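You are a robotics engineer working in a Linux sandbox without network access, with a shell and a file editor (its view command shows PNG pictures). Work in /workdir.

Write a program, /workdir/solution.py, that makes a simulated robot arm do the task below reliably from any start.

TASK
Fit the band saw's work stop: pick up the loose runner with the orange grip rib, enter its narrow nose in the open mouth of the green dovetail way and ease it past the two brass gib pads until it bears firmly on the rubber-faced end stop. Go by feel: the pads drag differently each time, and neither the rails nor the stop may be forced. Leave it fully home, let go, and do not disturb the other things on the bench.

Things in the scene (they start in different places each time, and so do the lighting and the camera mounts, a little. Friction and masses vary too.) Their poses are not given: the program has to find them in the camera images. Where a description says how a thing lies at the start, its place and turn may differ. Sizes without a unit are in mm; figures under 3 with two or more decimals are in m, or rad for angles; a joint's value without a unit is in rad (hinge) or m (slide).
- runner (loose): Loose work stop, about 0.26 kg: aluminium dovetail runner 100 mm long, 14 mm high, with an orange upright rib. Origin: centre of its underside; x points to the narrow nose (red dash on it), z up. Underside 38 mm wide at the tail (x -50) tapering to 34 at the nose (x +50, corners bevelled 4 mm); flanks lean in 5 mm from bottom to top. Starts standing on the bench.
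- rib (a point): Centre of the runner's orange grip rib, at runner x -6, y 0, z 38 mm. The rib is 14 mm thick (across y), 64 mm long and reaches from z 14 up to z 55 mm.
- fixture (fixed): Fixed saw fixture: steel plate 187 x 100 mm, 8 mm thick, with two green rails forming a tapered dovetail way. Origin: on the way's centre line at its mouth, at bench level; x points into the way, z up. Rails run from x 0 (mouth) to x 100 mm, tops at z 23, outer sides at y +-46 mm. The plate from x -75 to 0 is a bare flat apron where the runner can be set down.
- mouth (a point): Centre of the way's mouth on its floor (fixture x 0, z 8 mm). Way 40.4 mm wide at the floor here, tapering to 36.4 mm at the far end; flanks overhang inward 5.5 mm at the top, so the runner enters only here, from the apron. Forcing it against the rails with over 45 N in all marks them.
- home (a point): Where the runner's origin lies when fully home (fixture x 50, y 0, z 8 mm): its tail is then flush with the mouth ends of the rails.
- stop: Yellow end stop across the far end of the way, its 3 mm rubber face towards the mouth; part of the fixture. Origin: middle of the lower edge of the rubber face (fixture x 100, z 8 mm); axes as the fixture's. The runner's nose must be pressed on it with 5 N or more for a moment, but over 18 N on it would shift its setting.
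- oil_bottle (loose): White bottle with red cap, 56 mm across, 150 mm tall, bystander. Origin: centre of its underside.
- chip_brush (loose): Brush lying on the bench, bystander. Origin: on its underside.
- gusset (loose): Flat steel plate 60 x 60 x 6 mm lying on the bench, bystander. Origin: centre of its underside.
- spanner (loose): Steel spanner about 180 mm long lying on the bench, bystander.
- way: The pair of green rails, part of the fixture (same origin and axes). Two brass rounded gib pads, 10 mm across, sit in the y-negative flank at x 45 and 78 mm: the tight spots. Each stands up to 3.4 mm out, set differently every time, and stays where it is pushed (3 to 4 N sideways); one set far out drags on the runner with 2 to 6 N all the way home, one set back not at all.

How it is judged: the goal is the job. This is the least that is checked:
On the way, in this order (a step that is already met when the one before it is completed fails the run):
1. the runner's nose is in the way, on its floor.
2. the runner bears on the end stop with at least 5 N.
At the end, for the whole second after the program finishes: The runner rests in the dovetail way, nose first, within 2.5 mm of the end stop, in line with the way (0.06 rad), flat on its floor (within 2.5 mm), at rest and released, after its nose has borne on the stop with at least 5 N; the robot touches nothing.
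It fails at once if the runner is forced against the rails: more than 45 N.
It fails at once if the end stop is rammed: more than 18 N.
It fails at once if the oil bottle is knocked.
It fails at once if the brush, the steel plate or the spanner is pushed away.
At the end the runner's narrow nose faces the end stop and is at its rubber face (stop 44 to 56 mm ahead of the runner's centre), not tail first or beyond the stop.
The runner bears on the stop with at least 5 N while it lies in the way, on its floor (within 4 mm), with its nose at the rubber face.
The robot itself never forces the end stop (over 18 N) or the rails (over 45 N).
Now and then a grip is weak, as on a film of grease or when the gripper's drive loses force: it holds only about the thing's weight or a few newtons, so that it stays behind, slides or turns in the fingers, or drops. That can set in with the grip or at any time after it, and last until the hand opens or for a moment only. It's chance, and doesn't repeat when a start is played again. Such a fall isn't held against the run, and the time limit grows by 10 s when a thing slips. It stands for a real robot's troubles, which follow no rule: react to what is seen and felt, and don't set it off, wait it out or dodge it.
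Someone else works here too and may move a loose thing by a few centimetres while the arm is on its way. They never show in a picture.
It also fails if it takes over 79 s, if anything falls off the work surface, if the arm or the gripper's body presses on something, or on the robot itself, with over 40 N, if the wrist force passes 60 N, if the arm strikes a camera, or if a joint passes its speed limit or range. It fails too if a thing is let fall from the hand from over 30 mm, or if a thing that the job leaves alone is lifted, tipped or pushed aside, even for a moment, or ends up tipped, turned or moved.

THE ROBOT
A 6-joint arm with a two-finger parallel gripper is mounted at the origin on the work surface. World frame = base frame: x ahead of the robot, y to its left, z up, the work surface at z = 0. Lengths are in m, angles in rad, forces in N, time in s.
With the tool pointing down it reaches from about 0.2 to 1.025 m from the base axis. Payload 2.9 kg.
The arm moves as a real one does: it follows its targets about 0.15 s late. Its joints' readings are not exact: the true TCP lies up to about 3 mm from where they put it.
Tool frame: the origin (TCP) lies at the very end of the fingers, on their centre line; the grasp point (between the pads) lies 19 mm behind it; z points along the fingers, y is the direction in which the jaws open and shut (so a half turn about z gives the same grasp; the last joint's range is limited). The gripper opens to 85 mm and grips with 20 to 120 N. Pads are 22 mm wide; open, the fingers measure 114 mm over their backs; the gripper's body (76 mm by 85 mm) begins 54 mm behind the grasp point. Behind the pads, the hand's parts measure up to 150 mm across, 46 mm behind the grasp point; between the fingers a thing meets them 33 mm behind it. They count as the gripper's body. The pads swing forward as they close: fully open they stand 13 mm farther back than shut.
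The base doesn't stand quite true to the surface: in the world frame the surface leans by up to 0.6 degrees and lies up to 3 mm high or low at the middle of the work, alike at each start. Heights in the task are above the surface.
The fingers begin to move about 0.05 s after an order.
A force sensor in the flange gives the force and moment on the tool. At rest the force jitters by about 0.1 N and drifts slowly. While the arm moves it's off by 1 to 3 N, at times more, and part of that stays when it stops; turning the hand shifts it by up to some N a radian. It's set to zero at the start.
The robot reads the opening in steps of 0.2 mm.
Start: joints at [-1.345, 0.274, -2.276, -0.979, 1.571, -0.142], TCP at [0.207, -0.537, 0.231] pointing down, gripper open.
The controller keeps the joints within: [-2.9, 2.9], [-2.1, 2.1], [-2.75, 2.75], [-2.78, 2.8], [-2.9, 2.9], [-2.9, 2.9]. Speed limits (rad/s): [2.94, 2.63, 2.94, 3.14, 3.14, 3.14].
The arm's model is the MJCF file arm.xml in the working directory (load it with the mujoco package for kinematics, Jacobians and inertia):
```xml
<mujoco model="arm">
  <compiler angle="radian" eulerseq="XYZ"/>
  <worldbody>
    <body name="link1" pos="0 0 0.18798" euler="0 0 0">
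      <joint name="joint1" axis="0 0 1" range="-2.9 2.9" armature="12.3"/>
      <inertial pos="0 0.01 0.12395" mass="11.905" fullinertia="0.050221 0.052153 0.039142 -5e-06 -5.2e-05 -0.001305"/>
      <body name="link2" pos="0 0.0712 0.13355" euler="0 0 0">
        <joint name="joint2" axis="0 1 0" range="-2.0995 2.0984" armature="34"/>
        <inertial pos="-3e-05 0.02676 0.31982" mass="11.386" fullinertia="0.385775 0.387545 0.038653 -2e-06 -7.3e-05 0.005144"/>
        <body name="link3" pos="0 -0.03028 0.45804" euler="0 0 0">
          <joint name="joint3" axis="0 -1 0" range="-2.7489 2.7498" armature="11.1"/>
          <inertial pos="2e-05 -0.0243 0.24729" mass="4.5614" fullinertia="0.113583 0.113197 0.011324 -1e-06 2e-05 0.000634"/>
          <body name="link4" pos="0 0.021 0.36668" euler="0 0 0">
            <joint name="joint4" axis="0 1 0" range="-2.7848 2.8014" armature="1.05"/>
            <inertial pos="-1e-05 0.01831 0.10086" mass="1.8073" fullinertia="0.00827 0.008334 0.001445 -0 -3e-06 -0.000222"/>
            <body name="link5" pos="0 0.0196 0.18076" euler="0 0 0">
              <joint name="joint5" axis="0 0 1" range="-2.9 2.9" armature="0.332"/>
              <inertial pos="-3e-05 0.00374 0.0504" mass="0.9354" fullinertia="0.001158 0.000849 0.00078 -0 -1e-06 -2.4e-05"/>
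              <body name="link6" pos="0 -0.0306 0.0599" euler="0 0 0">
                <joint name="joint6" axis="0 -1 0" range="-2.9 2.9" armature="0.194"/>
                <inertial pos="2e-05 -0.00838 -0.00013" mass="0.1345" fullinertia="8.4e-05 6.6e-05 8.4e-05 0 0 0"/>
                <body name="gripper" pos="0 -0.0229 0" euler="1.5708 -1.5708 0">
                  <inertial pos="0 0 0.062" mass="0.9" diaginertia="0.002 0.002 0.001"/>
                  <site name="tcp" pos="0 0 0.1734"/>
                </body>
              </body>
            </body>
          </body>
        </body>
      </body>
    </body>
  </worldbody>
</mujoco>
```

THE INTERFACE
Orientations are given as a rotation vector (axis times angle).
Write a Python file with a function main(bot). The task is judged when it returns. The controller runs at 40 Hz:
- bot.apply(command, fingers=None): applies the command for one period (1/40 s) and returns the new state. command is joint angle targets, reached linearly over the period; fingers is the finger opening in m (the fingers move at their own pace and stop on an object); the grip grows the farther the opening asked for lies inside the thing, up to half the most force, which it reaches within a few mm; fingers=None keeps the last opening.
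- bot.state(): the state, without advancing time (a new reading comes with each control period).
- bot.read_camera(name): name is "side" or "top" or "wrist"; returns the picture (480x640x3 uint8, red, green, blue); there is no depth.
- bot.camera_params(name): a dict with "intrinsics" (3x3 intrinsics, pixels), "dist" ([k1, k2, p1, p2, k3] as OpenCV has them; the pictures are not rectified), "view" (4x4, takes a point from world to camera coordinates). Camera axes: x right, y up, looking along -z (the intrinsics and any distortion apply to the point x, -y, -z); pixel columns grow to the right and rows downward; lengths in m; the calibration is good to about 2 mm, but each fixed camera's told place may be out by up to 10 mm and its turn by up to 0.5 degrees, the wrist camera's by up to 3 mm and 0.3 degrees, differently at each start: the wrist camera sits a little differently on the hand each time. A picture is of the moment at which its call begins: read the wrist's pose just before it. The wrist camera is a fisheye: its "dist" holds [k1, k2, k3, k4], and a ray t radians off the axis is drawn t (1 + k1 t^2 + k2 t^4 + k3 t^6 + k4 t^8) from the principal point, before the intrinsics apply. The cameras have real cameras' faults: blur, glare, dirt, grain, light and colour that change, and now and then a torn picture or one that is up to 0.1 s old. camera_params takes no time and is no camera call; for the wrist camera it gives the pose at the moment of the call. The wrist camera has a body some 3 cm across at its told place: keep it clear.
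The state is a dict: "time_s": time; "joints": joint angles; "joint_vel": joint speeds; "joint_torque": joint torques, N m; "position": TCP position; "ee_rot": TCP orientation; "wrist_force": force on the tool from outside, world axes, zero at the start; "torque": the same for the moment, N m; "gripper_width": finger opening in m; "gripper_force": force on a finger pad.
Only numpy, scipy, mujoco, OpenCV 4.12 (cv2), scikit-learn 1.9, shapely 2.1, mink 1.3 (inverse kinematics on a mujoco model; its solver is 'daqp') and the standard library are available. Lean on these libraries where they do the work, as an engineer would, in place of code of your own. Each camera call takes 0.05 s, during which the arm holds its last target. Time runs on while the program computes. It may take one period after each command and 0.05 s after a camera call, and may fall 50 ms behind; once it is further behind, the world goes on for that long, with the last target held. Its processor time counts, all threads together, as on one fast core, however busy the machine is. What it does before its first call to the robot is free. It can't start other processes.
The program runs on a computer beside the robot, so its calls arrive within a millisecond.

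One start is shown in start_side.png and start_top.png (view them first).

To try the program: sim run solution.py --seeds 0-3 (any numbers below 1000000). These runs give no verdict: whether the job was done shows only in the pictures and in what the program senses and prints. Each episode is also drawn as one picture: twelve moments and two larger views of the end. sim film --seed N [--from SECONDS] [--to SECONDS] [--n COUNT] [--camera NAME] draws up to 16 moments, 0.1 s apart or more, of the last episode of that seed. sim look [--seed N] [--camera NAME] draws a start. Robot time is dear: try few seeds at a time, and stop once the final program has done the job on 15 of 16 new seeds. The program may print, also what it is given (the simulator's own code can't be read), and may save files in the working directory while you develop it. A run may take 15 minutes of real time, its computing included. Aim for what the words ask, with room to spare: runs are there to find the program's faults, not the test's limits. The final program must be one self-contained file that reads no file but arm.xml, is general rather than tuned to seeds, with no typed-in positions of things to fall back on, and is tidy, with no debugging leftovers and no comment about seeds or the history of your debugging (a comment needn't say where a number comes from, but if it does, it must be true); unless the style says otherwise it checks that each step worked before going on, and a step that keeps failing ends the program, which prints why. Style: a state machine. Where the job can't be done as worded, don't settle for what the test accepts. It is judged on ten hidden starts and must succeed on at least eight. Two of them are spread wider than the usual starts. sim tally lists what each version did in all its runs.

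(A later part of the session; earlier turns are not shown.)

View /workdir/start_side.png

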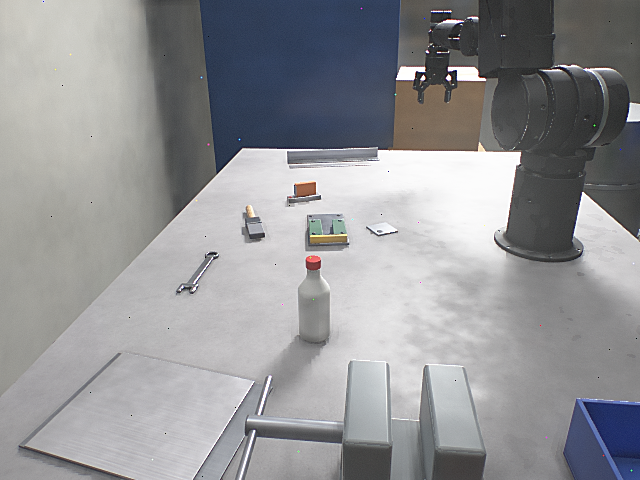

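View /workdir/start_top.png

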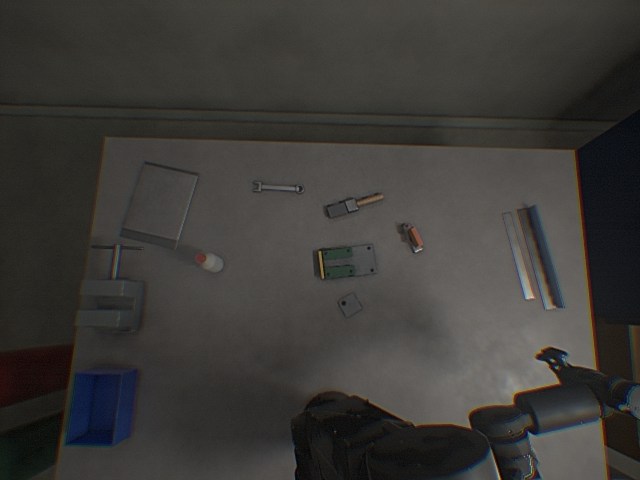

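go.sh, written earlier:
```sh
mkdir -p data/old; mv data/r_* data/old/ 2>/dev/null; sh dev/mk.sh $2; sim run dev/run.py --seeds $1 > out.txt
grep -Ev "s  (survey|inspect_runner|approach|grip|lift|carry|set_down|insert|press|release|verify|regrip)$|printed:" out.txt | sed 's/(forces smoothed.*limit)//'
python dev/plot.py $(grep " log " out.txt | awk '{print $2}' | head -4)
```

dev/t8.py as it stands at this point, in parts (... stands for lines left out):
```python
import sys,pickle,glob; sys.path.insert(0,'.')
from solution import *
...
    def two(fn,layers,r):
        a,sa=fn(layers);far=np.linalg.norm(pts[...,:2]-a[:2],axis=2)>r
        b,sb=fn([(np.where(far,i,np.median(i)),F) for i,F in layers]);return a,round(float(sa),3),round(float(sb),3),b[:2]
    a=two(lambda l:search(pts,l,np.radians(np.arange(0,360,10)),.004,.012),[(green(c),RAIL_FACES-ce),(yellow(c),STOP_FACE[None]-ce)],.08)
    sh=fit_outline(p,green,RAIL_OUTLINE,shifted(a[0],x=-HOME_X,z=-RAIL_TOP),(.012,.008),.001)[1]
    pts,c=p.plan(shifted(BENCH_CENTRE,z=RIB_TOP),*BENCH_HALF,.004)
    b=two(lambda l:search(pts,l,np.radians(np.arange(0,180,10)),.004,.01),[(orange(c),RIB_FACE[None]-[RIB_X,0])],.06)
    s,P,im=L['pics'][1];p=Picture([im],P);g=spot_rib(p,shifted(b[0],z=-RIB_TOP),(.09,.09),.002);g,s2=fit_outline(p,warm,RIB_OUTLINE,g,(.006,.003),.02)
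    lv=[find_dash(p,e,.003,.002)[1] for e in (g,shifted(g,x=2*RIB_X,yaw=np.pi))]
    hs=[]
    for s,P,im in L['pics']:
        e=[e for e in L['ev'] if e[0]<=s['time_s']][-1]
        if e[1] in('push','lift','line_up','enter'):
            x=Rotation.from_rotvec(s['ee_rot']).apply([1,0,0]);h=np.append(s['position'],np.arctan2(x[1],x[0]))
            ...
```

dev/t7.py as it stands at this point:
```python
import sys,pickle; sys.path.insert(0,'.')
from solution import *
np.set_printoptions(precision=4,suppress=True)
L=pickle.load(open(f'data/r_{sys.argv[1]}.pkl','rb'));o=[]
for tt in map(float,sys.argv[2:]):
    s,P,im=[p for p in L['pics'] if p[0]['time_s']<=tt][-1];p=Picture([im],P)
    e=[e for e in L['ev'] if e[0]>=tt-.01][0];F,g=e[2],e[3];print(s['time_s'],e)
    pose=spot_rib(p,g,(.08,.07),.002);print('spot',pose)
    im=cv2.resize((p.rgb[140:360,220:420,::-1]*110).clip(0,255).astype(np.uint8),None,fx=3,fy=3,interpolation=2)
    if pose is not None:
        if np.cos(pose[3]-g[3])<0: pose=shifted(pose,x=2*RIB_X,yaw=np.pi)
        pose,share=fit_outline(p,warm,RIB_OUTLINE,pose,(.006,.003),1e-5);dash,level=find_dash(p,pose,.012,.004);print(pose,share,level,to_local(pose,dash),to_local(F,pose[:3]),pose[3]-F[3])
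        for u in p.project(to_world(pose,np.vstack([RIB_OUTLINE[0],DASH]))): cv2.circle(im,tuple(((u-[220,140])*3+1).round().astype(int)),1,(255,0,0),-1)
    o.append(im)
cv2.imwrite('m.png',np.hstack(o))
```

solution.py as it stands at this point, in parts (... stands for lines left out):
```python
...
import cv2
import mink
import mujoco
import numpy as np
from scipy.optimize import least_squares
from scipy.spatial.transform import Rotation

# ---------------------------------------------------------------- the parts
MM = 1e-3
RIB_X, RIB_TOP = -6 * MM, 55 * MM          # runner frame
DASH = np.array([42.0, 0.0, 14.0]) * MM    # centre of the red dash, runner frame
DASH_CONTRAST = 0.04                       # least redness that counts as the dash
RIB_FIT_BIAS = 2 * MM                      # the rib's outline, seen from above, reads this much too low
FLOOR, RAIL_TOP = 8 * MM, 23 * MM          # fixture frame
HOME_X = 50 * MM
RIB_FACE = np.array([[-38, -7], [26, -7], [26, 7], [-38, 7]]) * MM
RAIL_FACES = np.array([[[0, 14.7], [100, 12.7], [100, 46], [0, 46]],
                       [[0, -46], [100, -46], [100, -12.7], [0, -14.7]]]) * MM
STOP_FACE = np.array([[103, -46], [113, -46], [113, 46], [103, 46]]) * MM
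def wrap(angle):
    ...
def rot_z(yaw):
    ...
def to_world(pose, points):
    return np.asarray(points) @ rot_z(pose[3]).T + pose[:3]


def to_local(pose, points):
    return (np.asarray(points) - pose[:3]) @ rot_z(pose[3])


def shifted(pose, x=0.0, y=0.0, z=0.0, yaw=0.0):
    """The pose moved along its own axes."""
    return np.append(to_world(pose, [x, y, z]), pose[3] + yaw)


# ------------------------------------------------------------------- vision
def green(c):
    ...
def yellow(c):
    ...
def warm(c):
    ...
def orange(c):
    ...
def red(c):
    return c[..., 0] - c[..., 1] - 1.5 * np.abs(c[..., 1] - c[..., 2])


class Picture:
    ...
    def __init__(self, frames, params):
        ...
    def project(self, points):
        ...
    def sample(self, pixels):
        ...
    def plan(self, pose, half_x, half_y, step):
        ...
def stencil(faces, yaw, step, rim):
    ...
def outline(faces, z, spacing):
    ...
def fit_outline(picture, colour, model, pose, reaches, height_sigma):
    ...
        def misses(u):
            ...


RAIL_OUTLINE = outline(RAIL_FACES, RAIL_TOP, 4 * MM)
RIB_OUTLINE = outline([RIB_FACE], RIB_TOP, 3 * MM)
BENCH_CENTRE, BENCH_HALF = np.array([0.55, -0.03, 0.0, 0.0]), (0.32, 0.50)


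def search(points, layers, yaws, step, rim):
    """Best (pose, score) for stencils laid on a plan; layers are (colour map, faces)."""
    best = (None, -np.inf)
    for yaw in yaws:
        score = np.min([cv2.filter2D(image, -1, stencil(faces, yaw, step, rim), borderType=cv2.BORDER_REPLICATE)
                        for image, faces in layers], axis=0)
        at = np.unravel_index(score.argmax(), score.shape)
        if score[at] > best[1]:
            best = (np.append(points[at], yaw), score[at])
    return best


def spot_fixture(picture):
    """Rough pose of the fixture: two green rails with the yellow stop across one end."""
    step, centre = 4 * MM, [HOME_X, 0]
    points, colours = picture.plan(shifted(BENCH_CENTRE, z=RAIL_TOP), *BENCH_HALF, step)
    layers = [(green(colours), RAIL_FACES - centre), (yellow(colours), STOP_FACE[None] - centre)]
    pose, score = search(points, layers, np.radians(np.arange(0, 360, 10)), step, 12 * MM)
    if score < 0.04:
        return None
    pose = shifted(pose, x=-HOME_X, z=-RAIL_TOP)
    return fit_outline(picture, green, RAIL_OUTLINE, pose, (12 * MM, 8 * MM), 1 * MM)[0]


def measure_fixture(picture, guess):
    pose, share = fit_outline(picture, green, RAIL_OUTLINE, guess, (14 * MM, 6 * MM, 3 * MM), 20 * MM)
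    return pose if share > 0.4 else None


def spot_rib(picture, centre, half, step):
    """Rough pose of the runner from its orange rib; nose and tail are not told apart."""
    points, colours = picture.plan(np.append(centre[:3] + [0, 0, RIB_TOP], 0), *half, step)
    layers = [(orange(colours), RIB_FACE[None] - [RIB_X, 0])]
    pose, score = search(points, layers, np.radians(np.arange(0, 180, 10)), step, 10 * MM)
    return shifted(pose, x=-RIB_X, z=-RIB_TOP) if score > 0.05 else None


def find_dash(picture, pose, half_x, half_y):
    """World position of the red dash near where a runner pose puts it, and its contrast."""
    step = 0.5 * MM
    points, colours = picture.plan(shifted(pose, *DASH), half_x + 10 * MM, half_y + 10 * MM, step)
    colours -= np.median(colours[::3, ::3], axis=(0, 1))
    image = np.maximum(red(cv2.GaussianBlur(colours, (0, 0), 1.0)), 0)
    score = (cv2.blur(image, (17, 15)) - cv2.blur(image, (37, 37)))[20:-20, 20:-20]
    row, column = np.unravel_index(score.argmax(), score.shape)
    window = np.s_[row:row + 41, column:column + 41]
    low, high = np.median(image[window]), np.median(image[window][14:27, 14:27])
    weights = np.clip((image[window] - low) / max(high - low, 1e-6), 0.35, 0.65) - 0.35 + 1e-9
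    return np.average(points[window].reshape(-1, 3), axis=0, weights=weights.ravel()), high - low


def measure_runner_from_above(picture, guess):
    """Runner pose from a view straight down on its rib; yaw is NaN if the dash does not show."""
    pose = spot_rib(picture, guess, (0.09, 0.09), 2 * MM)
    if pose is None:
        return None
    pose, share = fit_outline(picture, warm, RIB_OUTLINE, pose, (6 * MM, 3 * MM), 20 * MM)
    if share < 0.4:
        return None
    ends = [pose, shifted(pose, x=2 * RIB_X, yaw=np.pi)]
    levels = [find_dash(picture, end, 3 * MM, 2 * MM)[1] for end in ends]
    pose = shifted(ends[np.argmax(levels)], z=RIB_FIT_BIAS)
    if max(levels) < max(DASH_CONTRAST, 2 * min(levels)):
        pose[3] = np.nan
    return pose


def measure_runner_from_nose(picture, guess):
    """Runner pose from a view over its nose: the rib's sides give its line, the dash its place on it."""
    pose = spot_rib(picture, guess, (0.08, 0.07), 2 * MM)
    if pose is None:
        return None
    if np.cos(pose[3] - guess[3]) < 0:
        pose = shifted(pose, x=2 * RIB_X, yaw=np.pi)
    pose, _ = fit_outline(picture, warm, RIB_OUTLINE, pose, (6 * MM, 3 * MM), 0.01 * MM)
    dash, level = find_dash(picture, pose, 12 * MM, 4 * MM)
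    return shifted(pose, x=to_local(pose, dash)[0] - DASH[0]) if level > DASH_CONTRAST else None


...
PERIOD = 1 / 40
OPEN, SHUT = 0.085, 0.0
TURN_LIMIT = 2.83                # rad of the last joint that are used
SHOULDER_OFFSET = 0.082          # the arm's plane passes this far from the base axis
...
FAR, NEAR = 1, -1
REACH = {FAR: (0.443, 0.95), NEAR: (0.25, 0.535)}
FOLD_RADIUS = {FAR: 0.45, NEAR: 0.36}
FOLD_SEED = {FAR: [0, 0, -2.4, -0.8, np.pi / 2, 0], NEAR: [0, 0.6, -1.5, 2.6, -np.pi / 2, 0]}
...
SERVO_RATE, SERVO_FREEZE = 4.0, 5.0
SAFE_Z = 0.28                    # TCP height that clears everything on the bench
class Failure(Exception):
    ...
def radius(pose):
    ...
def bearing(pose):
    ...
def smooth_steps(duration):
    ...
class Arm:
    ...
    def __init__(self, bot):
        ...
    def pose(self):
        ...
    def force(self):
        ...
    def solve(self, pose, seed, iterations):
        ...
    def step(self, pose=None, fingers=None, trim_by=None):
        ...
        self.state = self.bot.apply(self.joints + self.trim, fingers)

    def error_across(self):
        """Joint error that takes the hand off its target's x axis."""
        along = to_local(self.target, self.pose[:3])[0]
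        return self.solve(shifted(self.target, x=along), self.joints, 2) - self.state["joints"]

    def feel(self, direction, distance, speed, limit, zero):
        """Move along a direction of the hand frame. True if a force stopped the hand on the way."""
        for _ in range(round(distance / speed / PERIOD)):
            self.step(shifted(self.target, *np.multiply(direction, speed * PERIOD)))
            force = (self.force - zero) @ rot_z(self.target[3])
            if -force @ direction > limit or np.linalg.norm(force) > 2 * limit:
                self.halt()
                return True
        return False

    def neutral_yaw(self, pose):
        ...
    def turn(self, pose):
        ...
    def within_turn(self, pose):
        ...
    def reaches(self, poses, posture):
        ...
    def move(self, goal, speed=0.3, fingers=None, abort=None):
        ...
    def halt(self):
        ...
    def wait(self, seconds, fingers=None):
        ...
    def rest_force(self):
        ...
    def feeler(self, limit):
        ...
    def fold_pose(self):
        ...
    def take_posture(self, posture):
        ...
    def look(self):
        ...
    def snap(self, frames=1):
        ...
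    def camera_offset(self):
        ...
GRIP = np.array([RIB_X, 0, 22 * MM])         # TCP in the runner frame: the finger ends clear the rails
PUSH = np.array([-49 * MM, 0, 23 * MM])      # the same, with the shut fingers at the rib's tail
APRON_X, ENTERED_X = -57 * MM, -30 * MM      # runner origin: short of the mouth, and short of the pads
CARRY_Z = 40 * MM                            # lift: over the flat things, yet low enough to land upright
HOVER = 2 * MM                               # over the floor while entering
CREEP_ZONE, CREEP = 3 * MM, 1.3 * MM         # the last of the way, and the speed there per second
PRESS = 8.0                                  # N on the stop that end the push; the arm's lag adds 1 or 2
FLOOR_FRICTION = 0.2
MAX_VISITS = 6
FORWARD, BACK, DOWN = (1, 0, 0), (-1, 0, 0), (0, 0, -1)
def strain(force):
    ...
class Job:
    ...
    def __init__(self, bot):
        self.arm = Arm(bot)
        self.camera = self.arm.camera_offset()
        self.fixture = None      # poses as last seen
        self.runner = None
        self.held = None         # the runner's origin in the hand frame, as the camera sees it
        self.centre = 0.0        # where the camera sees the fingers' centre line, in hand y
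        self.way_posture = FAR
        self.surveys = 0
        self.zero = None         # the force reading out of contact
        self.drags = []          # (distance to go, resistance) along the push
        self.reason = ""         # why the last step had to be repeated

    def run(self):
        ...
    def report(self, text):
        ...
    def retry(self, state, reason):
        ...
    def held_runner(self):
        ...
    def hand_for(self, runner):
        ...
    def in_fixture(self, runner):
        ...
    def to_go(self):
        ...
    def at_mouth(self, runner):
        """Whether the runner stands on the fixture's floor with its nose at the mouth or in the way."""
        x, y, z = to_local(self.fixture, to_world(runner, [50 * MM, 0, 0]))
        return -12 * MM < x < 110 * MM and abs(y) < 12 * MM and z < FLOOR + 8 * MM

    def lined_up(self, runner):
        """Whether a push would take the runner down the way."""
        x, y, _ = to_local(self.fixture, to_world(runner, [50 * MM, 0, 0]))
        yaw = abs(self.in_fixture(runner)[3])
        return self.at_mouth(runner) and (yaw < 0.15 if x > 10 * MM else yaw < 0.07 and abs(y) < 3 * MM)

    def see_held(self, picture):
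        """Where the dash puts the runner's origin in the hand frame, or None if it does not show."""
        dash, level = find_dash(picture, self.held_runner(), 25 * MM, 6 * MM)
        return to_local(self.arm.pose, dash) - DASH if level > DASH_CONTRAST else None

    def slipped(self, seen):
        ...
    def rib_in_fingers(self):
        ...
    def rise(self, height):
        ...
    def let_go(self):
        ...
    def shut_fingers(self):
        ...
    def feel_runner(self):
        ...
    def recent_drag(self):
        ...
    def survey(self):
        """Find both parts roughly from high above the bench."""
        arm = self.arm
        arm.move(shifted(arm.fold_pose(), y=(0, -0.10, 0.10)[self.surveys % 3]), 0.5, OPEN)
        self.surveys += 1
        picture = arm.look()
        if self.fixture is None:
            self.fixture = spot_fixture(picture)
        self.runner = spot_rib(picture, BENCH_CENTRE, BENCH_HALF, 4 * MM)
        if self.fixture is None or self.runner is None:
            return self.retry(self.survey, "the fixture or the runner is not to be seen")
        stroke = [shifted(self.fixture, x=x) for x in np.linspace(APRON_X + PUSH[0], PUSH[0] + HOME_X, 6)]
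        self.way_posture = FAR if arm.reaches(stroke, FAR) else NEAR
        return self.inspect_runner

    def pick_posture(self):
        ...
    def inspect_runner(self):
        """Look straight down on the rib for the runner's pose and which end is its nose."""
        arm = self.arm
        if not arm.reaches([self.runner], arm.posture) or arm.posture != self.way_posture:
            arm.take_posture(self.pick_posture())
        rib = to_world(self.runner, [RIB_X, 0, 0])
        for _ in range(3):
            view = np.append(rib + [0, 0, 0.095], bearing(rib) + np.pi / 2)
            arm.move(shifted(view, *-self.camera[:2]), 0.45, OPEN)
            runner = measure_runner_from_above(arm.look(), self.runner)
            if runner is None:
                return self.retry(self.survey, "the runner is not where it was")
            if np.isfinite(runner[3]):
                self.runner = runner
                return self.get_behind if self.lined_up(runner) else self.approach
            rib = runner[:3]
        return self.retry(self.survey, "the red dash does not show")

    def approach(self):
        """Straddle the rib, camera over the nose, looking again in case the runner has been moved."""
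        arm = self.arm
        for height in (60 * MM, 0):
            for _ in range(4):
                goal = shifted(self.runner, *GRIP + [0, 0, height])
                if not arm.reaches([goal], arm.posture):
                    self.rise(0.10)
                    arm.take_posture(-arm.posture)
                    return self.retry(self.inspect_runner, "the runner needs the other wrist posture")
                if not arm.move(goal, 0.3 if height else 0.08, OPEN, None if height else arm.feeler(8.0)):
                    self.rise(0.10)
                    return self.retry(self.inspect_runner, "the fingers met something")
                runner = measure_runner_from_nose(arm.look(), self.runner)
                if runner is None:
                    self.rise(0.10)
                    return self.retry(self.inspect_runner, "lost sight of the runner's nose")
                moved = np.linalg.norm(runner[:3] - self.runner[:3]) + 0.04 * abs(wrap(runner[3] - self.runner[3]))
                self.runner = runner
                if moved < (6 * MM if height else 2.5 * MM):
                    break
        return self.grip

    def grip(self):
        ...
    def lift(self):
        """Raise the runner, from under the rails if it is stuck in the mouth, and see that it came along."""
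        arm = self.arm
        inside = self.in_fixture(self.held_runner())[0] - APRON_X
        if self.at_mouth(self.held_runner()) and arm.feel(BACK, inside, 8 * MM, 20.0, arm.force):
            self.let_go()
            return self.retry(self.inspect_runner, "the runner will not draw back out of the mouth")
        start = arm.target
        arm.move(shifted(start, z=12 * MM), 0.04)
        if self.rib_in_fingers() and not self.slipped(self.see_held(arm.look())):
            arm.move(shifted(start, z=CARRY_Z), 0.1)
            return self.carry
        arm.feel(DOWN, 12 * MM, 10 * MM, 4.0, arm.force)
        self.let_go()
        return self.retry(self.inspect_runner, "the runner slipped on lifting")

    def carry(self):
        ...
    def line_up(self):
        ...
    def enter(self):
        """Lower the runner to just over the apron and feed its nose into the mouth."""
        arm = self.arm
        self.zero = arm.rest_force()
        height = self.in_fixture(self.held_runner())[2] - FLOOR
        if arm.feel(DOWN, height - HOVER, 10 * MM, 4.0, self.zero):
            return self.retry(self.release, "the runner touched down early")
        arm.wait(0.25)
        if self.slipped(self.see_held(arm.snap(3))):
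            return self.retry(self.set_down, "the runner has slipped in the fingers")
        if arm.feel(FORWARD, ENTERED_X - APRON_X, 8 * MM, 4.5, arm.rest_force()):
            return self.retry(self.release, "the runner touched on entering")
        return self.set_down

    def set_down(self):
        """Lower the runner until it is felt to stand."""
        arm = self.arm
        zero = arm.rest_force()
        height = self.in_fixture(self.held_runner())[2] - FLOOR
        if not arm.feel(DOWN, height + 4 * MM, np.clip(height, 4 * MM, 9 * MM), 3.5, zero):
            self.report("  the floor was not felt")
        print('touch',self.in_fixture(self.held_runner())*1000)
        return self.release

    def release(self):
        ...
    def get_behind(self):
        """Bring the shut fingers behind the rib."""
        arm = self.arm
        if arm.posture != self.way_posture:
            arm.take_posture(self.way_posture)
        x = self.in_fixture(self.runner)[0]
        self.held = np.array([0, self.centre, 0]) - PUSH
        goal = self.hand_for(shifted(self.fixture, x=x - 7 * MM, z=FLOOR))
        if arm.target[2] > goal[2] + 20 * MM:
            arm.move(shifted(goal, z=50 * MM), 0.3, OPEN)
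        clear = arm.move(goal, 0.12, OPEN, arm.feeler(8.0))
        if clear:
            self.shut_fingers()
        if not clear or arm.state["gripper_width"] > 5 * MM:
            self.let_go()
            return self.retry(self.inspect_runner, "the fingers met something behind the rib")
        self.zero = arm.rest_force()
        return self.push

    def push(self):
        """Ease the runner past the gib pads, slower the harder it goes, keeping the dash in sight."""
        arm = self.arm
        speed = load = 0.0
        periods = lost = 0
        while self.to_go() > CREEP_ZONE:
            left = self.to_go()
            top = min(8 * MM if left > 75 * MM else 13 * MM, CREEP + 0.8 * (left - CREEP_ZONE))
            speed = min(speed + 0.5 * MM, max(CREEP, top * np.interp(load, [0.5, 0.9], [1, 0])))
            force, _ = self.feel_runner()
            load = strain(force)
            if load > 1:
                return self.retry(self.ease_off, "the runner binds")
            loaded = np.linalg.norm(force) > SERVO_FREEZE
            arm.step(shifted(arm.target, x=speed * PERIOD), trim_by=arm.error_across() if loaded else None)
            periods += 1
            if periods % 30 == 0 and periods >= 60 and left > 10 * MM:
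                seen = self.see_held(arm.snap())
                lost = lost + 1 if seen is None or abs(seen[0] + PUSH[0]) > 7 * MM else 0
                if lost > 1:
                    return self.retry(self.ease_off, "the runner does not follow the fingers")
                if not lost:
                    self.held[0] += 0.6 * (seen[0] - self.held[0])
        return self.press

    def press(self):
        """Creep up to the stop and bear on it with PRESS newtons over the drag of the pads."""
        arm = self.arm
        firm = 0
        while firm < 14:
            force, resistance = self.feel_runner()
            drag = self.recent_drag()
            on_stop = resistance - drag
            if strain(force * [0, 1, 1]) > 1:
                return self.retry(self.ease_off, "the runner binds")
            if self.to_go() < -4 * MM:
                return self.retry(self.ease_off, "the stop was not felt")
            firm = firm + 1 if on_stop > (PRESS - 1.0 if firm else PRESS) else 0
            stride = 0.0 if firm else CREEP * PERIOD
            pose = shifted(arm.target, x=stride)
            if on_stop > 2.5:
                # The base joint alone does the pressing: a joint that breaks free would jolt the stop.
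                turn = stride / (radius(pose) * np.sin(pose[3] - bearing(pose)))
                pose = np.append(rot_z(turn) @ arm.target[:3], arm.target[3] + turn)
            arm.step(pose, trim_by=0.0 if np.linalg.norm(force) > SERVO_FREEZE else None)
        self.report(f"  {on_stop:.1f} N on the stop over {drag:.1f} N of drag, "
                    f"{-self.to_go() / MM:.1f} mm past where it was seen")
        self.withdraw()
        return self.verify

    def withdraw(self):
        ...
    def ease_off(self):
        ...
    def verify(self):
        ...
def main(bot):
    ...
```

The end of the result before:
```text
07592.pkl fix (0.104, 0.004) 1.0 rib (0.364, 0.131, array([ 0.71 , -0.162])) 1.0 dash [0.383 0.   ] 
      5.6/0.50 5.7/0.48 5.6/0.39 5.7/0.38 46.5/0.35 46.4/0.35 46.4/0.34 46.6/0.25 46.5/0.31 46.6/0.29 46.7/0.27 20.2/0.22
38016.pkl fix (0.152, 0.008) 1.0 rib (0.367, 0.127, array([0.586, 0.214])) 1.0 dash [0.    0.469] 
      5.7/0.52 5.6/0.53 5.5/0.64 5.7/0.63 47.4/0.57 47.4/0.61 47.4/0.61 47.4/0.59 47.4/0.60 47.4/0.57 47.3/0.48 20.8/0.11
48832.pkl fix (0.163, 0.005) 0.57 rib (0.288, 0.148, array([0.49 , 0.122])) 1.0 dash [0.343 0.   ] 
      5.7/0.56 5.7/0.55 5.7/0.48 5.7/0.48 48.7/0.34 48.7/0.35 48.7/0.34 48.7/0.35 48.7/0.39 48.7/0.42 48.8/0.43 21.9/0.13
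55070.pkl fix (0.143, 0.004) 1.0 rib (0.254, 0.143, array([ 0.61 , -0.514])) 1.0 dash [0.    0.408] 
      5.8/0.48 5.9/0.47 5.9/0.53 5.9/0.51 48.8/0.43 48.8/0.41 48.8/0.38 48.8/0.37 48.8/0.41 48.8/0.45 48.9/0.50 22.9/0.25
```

```bash
cd /workdir; cat > dev/t9.py <<'E'
import sys,pickle,glob; sys.path.insert(0,'.')
from solution import *
o=[]
for f in sorted(glob.glob('data/r_*')):
    L=pickle.load(open(f,'rb'))
    s,P,im=L['pics'][-2];e=[e for e in L['ev'] if e[0]<=s['time_s']][-1];print(s['time_s'],e[:2],[round(p[0]['time_s'],1) for p in L['pics']])
    x=Rotation.from_rotvec(s['ee_rot']).apply([1,0,0]);h=np.append(s['position'],np.arctan2(x[1],x[0]))
    pts,c=Picture([im],P).plan(shifted(shifted(h,*e[4]),*DASH),.035,.016,.0005)
    a=(c[...,::-1]*110).clip(0,255).astype(np.uint8);c-=np.median(c,axis=(0,1));b=cv2.cvtColor((red(c)*500).clip(0,255).astype(np.uint8),8)
    o.append(cv2.resize(np.vstack([a,b]),None,fx=3,fy=3))
cv2.imwrite('m.png',np.hstack(o))
E
python dev/t9.py
```

View /workdir/m.png

```text
34.9333 (27.8333, 'push') [2.4, 5.1, 6.8, 8.6, 9.6, 10.7, 13.2, 17.1, 22.6, 24.9, 29.3, 30.1, 30.9, 31.7, 32.5, 33.3, 34.1, 34.9, 42.4]
37.6417 (30.5417, 'push') [2.5, 5.3, 9.8, 11.6, 12.6, 13.6, 18.8, 22.7, 28.4, 32.0, 32.8, 33.6, 34.4, 35.2, 36.0, 36.8, 37.6, 45.0]
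33.2417 (26.1417, 'push') [2.4, 5.1, 6.7, 8.6, 9.5, 10.7, 14.3, 18.2, 24.0, 27.6, 28.4, 29.2, 30.0, 30.8, 31.6, 32.4, 33.2, 40.4]
35.7167 (28.6167, 'push') [2.4, 5.1, 8.9, 10.8, 11.7, 12.9, 17.1, 21.3, 26.4, 30.1, 30.9, 31.7, 32.5, 33.3, 34.1, 34.9, 35.7, 42.9]
```

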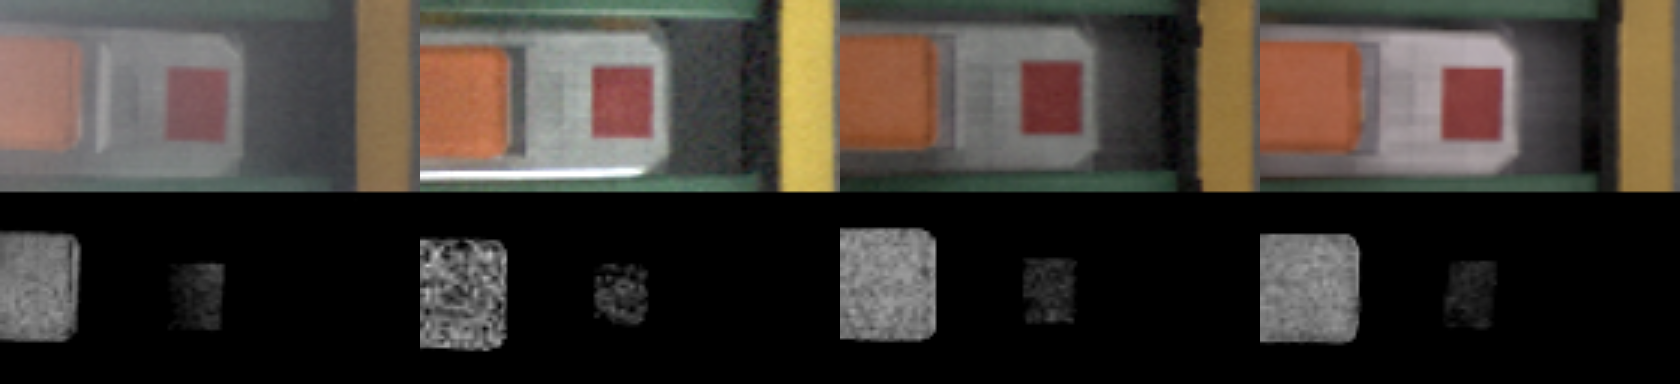

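```bash
cd /workdir; python - <<'E'
s=open('solution.py').read()
def rep(a,b):
    global s
    assert s.count(a)==1,(s.count(a),a)
    s=s.replace(a,b)
def between(a,b,new):
    global s
    i=s.index(a);j=s.index(b,i) if b else len(s);s=s[:i]+new+s[j:]
rep("    colours -= np.median(colours[::3, ::3], axis=(0, 1))\n","")
rep("1.5 * np.abs(c[..., 1] - c[..., 2])","2 * np.maximum(c[..., 1] - c[..., 2], 0)")
rep("self.held_runner(), 25 * MM, 6 * MM","self.held_runner(), 14 * MM, 6 * MM")
rep("def search(points, layers, yaws, step, rim):","def search(points, layers, yaws, step, rim, allowed=True):")
rep("for image, faces in layers], axis=0)","for image, faces in layers], axis=0) * allowed")
between("    if score < 0.04:","def measure_fixture",'''    pose = shifted(pose, x=-HOME_X, z=-RAIL_TOP)
    return fit_outline(picture, green, RAIL_OUTLINE, pose, (12 * MM, 8 * MM), 1 * MM)[0] if score > 0.025 else None


''')
between("def spot_rib","def find_dash",'''def spot_rib(picture, centre, half, step, allowed):
    """Rough pose of the runner from its orange rib, at an allowed place; nose and tail not told apart."""
    points, colours = picture.plan(np.append(centre[:3] + [0, 0, RIB_TOP], 0), *half, step)
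    layers = [(orange(colours), RIB_FACE[None] - [RIB_X, 0])]
    pose, score = search(points, layers, np.radians(np.arange(0, 180, 10)), step, 10 * MM, allowed(points))
    return shifted(pose, x=-RIB_X, z=-RIB_TOP) if score > 0.035 else None


def spot_rib_near(picture, guess, distance):
    rib, half = to_world(guess, [RIB_X, 0, 0]), distance + 40 * MM
    return spot_rib(picture, rib, (half, half), 2 * MM, lambda points: apart(points, rib) < distance)


''')
rep("spot_rib(picture, guess, (0.09, 0.09), 2 * MM)","spot_rib_near(picture, guess, 60 * MM)")
rep("spot_rib(picture, guess, (0.08, 0.07), 2 * MM)","spot_rib_near(picture, guess, 45 * MM)")
rep("def shifted(",'''def apart(points, place):
    """Distance along the bench."""
    return np.linalg.norm(points[..., :2] - place[:2], axis=-1)


def shifted(''')
between("        self.runner = spot_rib(picture, BENCH","        stroke =",'''        if self.fixture is None:
            return self.retry(self.survey, "the fixture is not to be seen")
        decoys = [to_world(self.fixture, [x, y, 0]) for x in (0.105, 0.12) for y in (-0.04, -0.02, 0, 0.02, 0.04)]
        decoys += [] if self.rejected is None else [self.rejected]
        self.rejected = None
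        self.runner = spot_rib(picture, BENCH_CENTRE, BENCH_HALF, 4 * MM,
                               lambda points: np.all([apart(points, d) > 30 * MM for d in decoys], axis=0))
        if self.runner is None:
            return self.retry(self.survey, "the runner is not to be seen")
''')
rep("        self.surveys = 0\n","        self.surveys = 0\n        self.rejected = None     # an orange patch that did not prove to be the runner\n")
rep('''        return self.retry(self.survey, "the red dash''','''        self.rejected = rib
        return self.retry(self.survey, "the red dash''')
rep('''            if runner is None:
                return self.retry(self.survey, "the runner is not where it was")
''','''            if runner is None:
                self.rejected = rib
                return self.retry(self.survey, "the runner is not where it was")
''')
open('solution.py','w').write(s)
E
sed -i 's/g=spot_rib(p,shifted(b\[0\],z=-RIB_TOP),(.09,.09),.002)/g=spot_rib_near(p,shifted(b[0],z=-RIB_TOP),.06)/; s/,.025,.006)/,.014,.006)/' dev/t8.py; sed -i 's/spot_rib(p,g,(.08,.07),.002)/spot_rib_near(p,g,.045)/' dev/t7.py
python dev/t8.py 'data/r_*'; for s in 5 25 28 14; do echo; done; sh dev/go.sh 5,25,28,14
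```

View /workdir/m.png

```text
07592.pkl fix (0.104, 0.004) 1.0 rib (0.364, 0.131, array([ 0.71 , -0.162])) 1.0 dash [0.552 0.   ] 
      5.7/0.53 5.7/0.53 5.7/0.47 5.7/0.46 46.6/0.47 46.5/0.47 46.5/0.47 46.6/0.30 46.6/0.48 46.6/0.35 46.7/0.27 46.6/0.34
38016.pkl fix (0.152, 0.008) 1.0 rib (0.367, 0.127, array([0.586, 0.214])) 1.0 dash [0.    0.633] 
      5.7/0.51 5.7/0.52 5.6/0.67 5.7/0.66 47.6/0.65 47.6/0.63 47.6/0.65 47.6/0.65 47.6/0.65 47.6/0.63 47.6/0.64 47.6/0.58
48832.pkl fix (0.163, 0.005) 0.57 rib (0.288, 0.148, array([0.49 , 0.122])) 1.0 dash [0.528 0.   ] 
      5.8/0.55 5.8/0.56 5.7/0.51 5.7/0.52 49.0/0.51 49.0/0.50 49.0/0.51 49.0/0.50 49.0/0.51 49.0/0.52 49.1/0.52 49.1/0.51
55070.pkl fix (0.143, 0.004) 1.0 rib (0.254, 0.143, array([ 0.61 , -0.514])) 1.0 dash [0.    0.539] 
      5.8/0.51 5.9/0.50 5.8/0.61 5.8/0.61 49.1/0.51 49.1/0.52 49.0/0.52 49.0/0.53 49.1/0.53 49.1/0.51 49.2/0.52 49.1/0.51




seed 5: ran (50.89 s, 0.17 s of it while the program computed)
  peaks : {'wrist_N': 20.27, 'joint_speed': 0.71}
    log 78816
     28.8 s    the runner touched on entering
     47.7 s    9.3 N on the stop over 2.0 N of drag, 0.5 mm past where it was seen
     49.4 s  done: gap 0.3 mm, off line 0.5 mm and 0.012 rad
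seed 25: ran (48.78 s, 0.18 s of it while the program computed)
  peaks : {'wrist_N': 17.83, 'joint_speed': 0.71}
    log 65872
    touch [-29.8974   0.5484   8.1246   0.0191]
     45.7 s    9.5 N on the stop over 3.1 N of drag, 0.3 mm past where it was seen
     47.3 s  done: gap 0.0 mm, off line 0.6 mm and 0.002 rad
seed 28: ran (43.11 s, 0.18 s of it while the program computed)
  peaks : {'wrist_N': 22.82, 'joint_speed': 0.62}
    log 45568
    touch [-30.1418   0.2947   8.9062  -0.0078]
     39.9 s    9.5 N on the stop over 2.0 N of drag, 0.7 mm past where it was seen
     41.7 s  done: gap -0.5 mm, off line 1.1 mm and -0.002 rad
seed 14: ran (46.23 s, 0.18 s of it while the program computed)
  peaks : {'wrist_N': 10.58, 'joint_speed': 0.63}
    log 71888
    touch [-29.9453   0.0747   7.2737  -0.0188]
     43.2 s    8.7 N on the stop over 2.6 N of drag, 0.5 mm past where it was seen
     44.8 s  done: gap -0.1 mm, off line 0.6 mm and 0.006 rad
seed 5 drawn, picture: /workdir/pics/film_49_5.png
seed 14 drawn, picture: /workdir/pics/film_49_14.png
seed 25 drawn, picture: /workdir/pics/film_49_25.png
seed 28 drawn, picture: /workdir/pics/film_49_28.png
4 run
```

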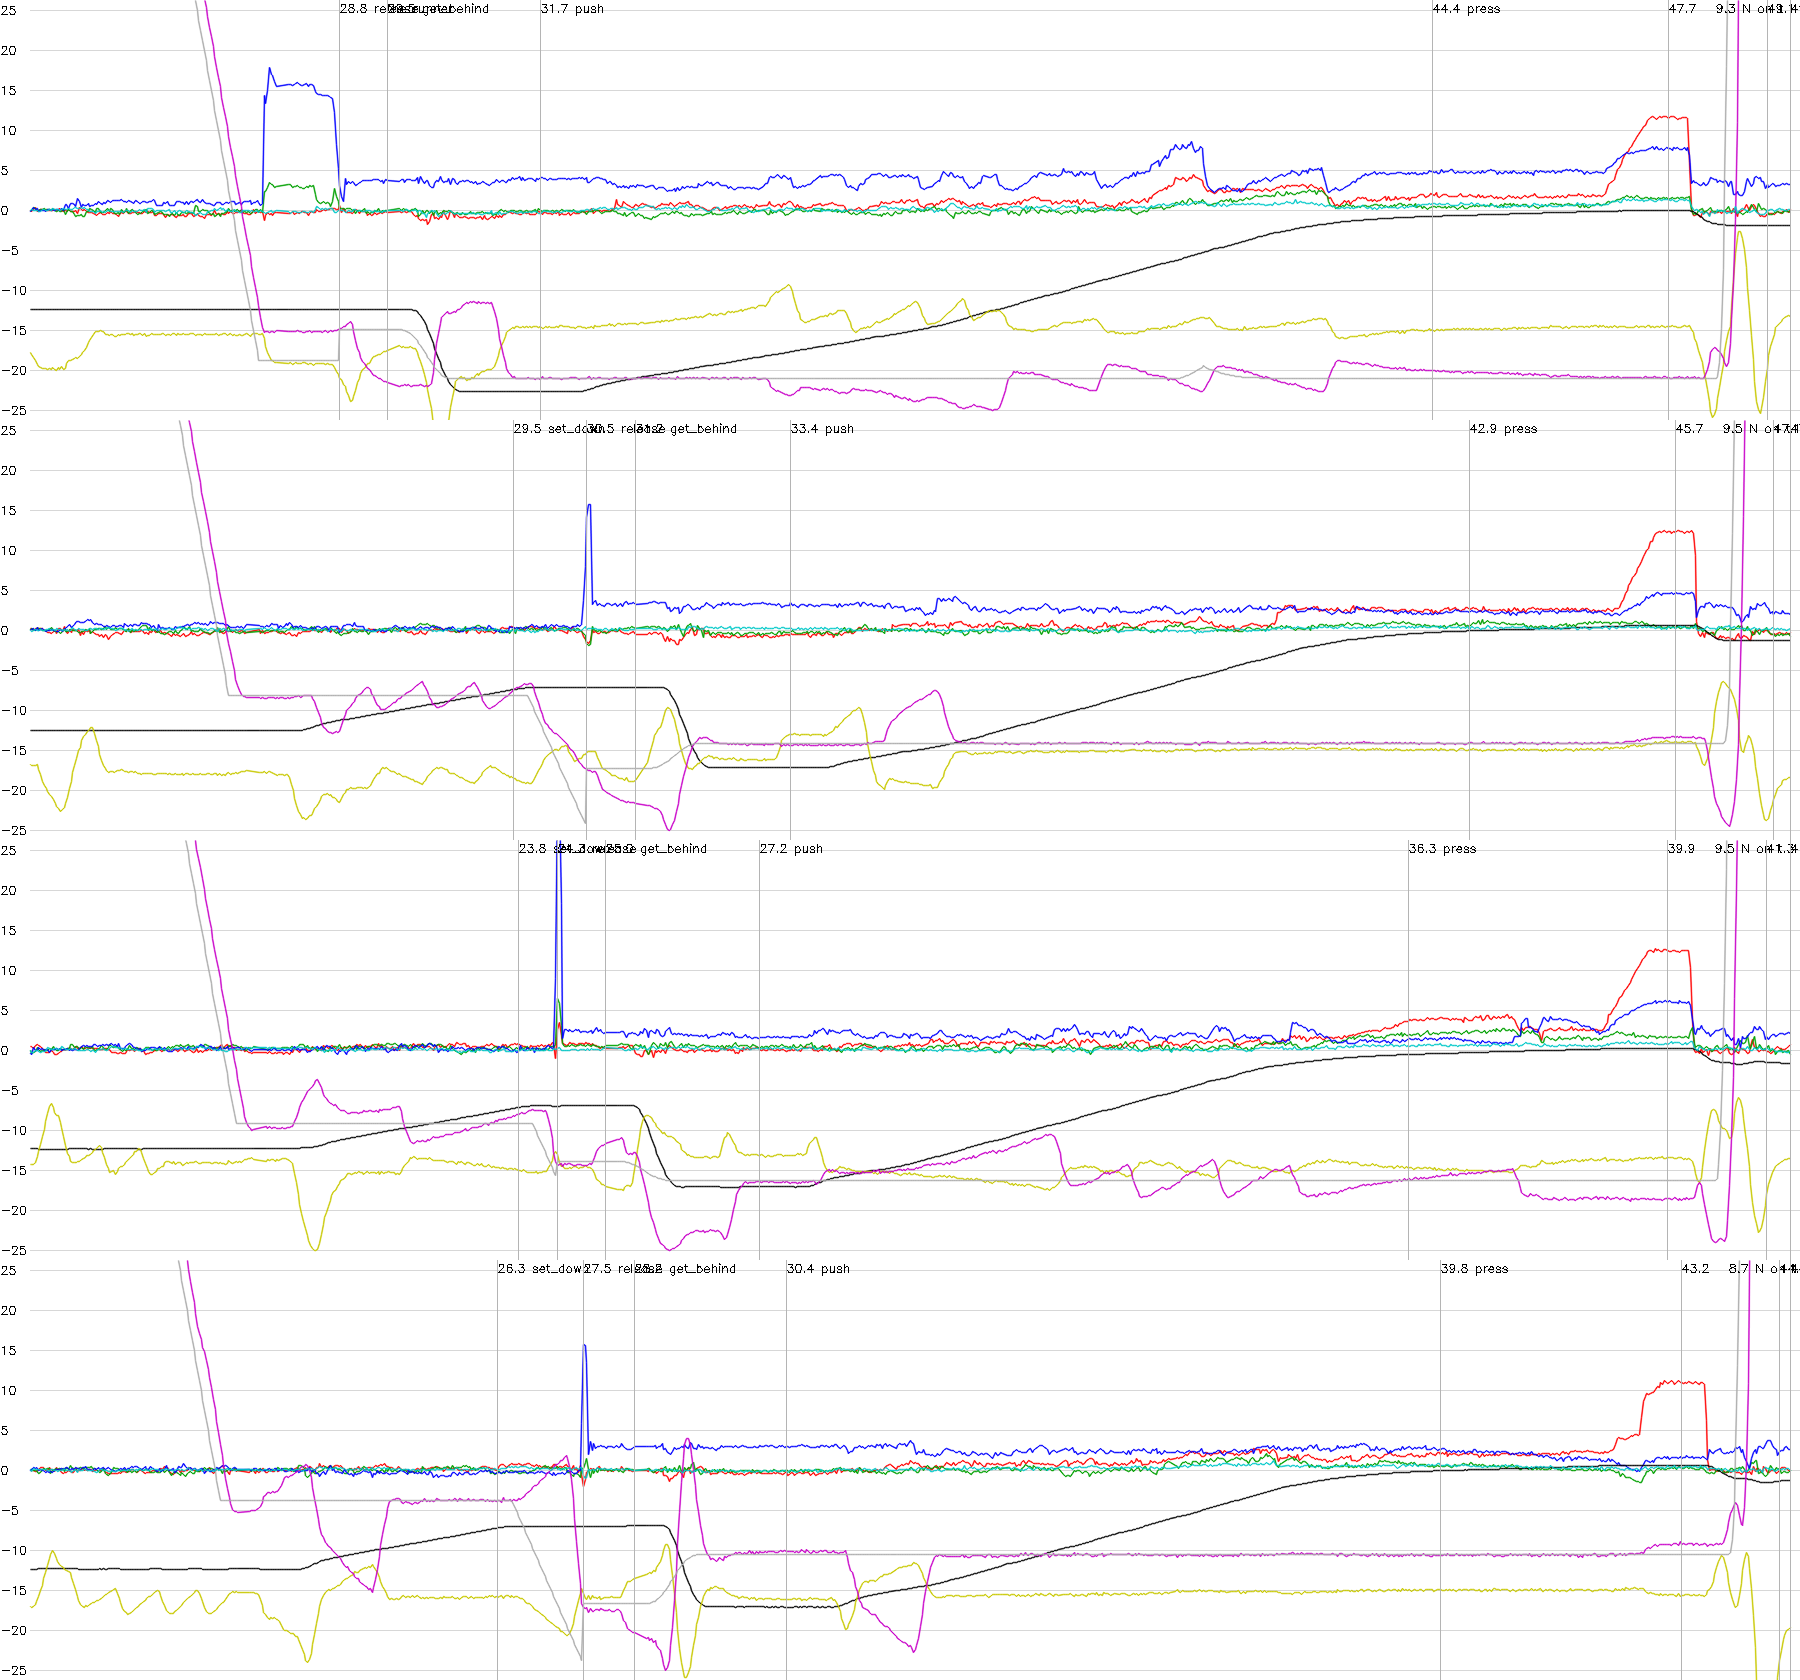

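View /workdir/pics/film_49_5.png

```bash
cd /workdir; head -24 out.txt; sim film --seed 5 --from 2 --to 24 --n 16
```

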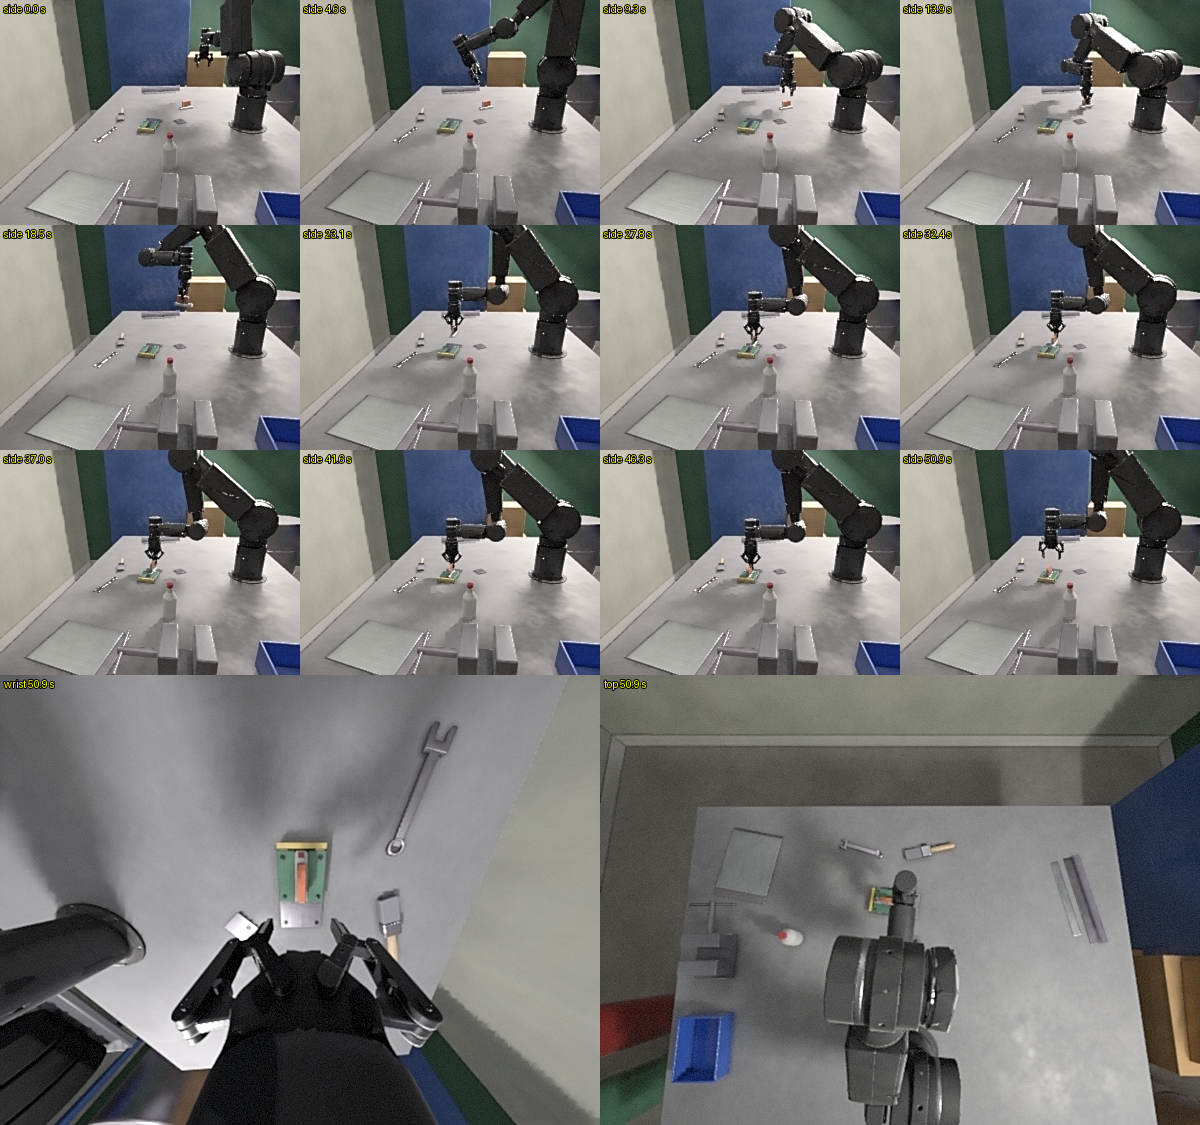

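```text
seed 5: ran (50.89 s, 0.17 s of it while the program computed)
  peaks (forces smoothed over 0.04 s; joint_speed as a share of its limit): {'wrist_N': 20.27, 'joint_speed': 0.71}
  printed:
    log 78816
      0.0 s  survey
      2.4 s  inspect_runner
      8.5 s  approach
     11.9 s  grip
     12.9 s  lift
     15.0 s  carry
     23.4 s  line_up
     24.4 s  enter
     28.8 s    the runner touched on entering
     28.8 s  release
     29.5 s  get_behind
     31.7 s  push
     44.4 s  press
     47.7 s    9.3 N on the stop over 2.0 N of drag, 0.5 mm past where it was seen
     49.1 s  verify
     49.4 s  done: gap 0.3 mm, off line 0.5 mm and 0.012 rad
seed 25: ran (48.78 s, 0.18 s of it while the program computed)
  peaks (forces smoothed over 0.04 s; joint_speed as a share of its limit): {'wrist_N': 17.83, 'joint_speed': 0.71}
  printed:
    log 65872
picture: /workdir/pics/part_0_5.png
```

```bash
cd /workdir; python - <<'E'
s=open('solution.py').read()
def rep(a,b):
    global s
    assert s.count(a)==1,(s.count(a),a)
    s=s.replace(a,b)
def between(a,b,new):
    global s
    i=s.index(a);j=s.index(b,i) if b else len(s);s=s[:i]+new+s[j:]
rep("        print('touch',self.in_fixture(self.held_runner())*1000)\n","")
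between("        for _ in range(round(distance / speed / PERIOD)):","            force = (self.force - zero)",'''        strides = round(distance / speed / PERIOD)
        for stride in [speed * PERIOD] * strides + [0.0] * 10:
            self.step(shifted(self.target, *np.multiply(direction, stride)))
''')
rep("        arm.wait(0.25)\n","")
rep("ENTERED_X - APRON_X, 8 * MM, 4.5, arm.rest_force())","ENTERED_X - APRON_X, 8 * MM, 4.5, arm.force)")
rep("np.clip(height, 4 * MM, 9 * MM)","np.clip(height, 3 * MM, 9 * MM)")
rep("        zero = arm.rest_force()\n        height","        height")
rep("9 * MM), 3.5, zero)","9 * MM), 3.5, arm.force)")
rep('''        self.zero = arm.rest_force()
        height = self.in_fixture(self.held_runner())[2] - FLOOR
        if arm.feel(DOWN, height - HOVER, 10 * MM, 4.0, self.zero):''','''        height = self.in_fixture(self.held_runner())[2] - FLOOR
        if arm.feel(DOWN, height - HOVER, 10 * MM, 4.0, arm.force):''')
s=s.replace(", arm.force)",")")
rep("speed, limit, zero):","speed, limit):")
rep("        strides = round(","        zero, strides = self.force, round(")
between("        x, y, _ = to_local(self.fixture, to_world(runner, [50 * MM, 0, 0]))\n        yaw","    def see_held",'''        nose, rib_tail = to_local(self.fixture, to_world(runner, [NOSE, [RIB_FACE[0, 0], 0, 0]]))
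        straight = nose[0] > rib_tail[0] and abs(rib_tail[1]) < 5 * MM
        return self.at_mouth(runner) and straight and (nose[0] > 10 * MM or abs(nose[1]) < 3 * MM)

''')
rep("to_world(runner, [50 * MM, 0, 0])","to_world(runner, NOSE)")
rep("DASH = np.array","NOSE = np.array([50.0, 0.0, 0.0]) * MM\nDASH = np.array")
rep("*GRIP + [0, 0, height])","*GRIP + [0, -self.centre, height])")
rep("        self.way_posture = FAR\n","        self.ahead = -PUSH[0]    # and the pushed runner's origin, in hand x\n        self.way_posture = FAR\n")
rep("self.held = np.array([0, self.centre, 0]) - PUSH","self.held = np.array([self.ahead, self.centre, -PUSH[2]])")
rep("self.held[0] += 0.6 * (seen[0] - self.held[0])","self.held[0] = self.ahead = self.ahead + 0.6 * (seen[0] - self.ahead)")
rep('''            force, _ = self.feel_runner()
''','''            force, resistance = self.feel_runner()
            if left < 10 * MM and resistance > self.recent_drag() + 4.0:
                break
''')
rep("            firm = firm + 1 if on_stop > (PRESS - 1.0 if firm else PRESS) else 0\n","            enough = np.interp(drag, [7.0, 9.0], [PRESS, PRESS - 1.5])\n            firm = firm + 1 if on_stop > (enough - 1.0 if firm else enough) else 0\n")
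rep("        if self.at_mouth(self.held_runner()) and arm.feel(","        if inside > 0 and self.at_mouth(self.held_runner()) and arm.feel(")
open('solution.py','w').write(s)
E
cat > dev/inj.py <<'E'

# test only: loosen the fingers at a chosen moment
_ap=_B.apply
_C={}
def _a(s,q,f=None):
    if 'm' not in _C:
        k=round(float(s.b.camera_params('top')['view'][0][3]),6)
        _C['m']=[('carry',0.9,0.30),('carry',0.5,0.13),('enter',1.5,0.3),('lift',0.2,1.0),('carry',1.4,0.3),('line_up',0.05,0.14)][int(abs(k)*1e6)%6];print('inject',_C['m'])
    name,dt,dur=_C['m'];e=[e for e in LOG['ev'] if e[1]==name]
    if f is not None:_C['f']=f
    if e and 0<s.b.state()['time_s']-e[0][0]-dt<dur and _C['f']==0: f=0.019
    else: f=_C.get('f')
    return _ap(s,q,f)
_B.apply=_a
E
sh dev/go.sh 30-35 dev/inj.py
```

```text
seed 30: ran (52.02 s, 0.17 s of it while the program computed)
  peaks : {'wrist_N': 10.36, 'joint_speed': 0.62}
    log 33408
    inject ('carry', 0.5, 0.13)
     14.1 s    the runner was dropped
     48.8 s    9.5 N on the stop over 1.4 N of drag, 0.1 mm past where it was seen
     50.6 s  done: gap 0.1 mm, off line 0.5 mm and 0.000 rad
seed 31: ran (51.05 s, 0.17 s of it while the program computed)
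  peaks : {'wrist_N': 13.8, 'joint_speed': 0.62}; upsets: ['runner was moved 18 mm at 3.7 s']
    log 71808
    inject ('carry', 0.9, 0.3)
     13.8 s    the runner was dropped
     48.0 s    8.7 N on the stop over 3.7 N of drag, 0.5 mm past where it was seen
     49.6 s  done: gap -0.7 mm, off line 0.8 mm and 0.011 rad
seed 32: ran (71.02 s, 0.24 s of it while the program computed)
  peaks : {'wrist_N': 15.23, 'joint_speed': 0.63}
    log 99216
    inject ('lift', 0.2, 1.0)
     14.2 s    the runner slipped on lifting
     28.3 s    the runner slipped on lifting
     67.8 s    9.0 N on the stop over 5.0 N of drag, 0.5 mm past where it was seen
     69.5 s  done: gap -0.2 mm, off line 0.6 mm and 0.003 rad
seed 33: ran (50.47 s, 0.22 s of it while the program computed)
  peaks : {'wrist_N': 16.31, 'joint_speed': 0.62}; upsets: ['runner was moved 18 mm at 3.8 s']
    log 22592
    inject ('carry', 1.4, 0.3)
     14.3 s    the runner was dropped
     47.3 s    9.8 N on the stop over 3.9 N of drag, 0.6 mm past where it was seen
     49.0 s  done: gap 0.3 mm, off line 0.8 mm and 0.002 rad
seed 34: ran (59.37 s, 0.24 s of it while the program computed)
  peaks : {'wrist_N': 7.29, 'joint_speed': 0.62}
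    log 79536
    inject ('line_up', 0.05, 0.14)
     13.8 s    the runner has slipped in the fingers
     15.4 s    the runner does not stand in line with the way
     37.8 s    the runner does not follow the fingers
     37.8 s  ease_off
     40.0 s    the runner is not where it was
     44.8 s    the runner is not where it was
     50.3 s    the runner is not where it was
     55.5 s    the runner is not where it was
    Stopped: step 'inspect_runner' keeps failing: the runner is not where it was
seed 35: ran (69.48 s, 0.23 s of it while the program computed)
  peaks : {'wrist_N': 17.59, 'joint_speed': 0.71}; upsets: ['runner was moved 22 mm at 4.3 s']
    log 78240
    inject ('carry', 0.5, 0.13)
     16.7 s    the runner slipped on lifting
     32.5 s    the runner was dropped
     66.2 s    9.9 N on the stop over 1.7 N of drag, 0.4 mm past where it was seen
     68.0 s  done: gap -0.2 mm, off line 0.3 mm and 0.001 rad
seed 30 drawn, picture: /workdir/pics/film_55_30.png
seed 31 drawn, picture: /workdir/pics/film_55_31.png
seed 32 drawn, picture: /workdir/pics/film_55_32.png
seed 33 drawn, picture: /workdir/pics/film_55_33.png
seed 34 drawn, picture: /workdir/pics/film_55_34.png
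seed 35 drawn, picture: /workdir/pics/film_55_35.png
6 run
```

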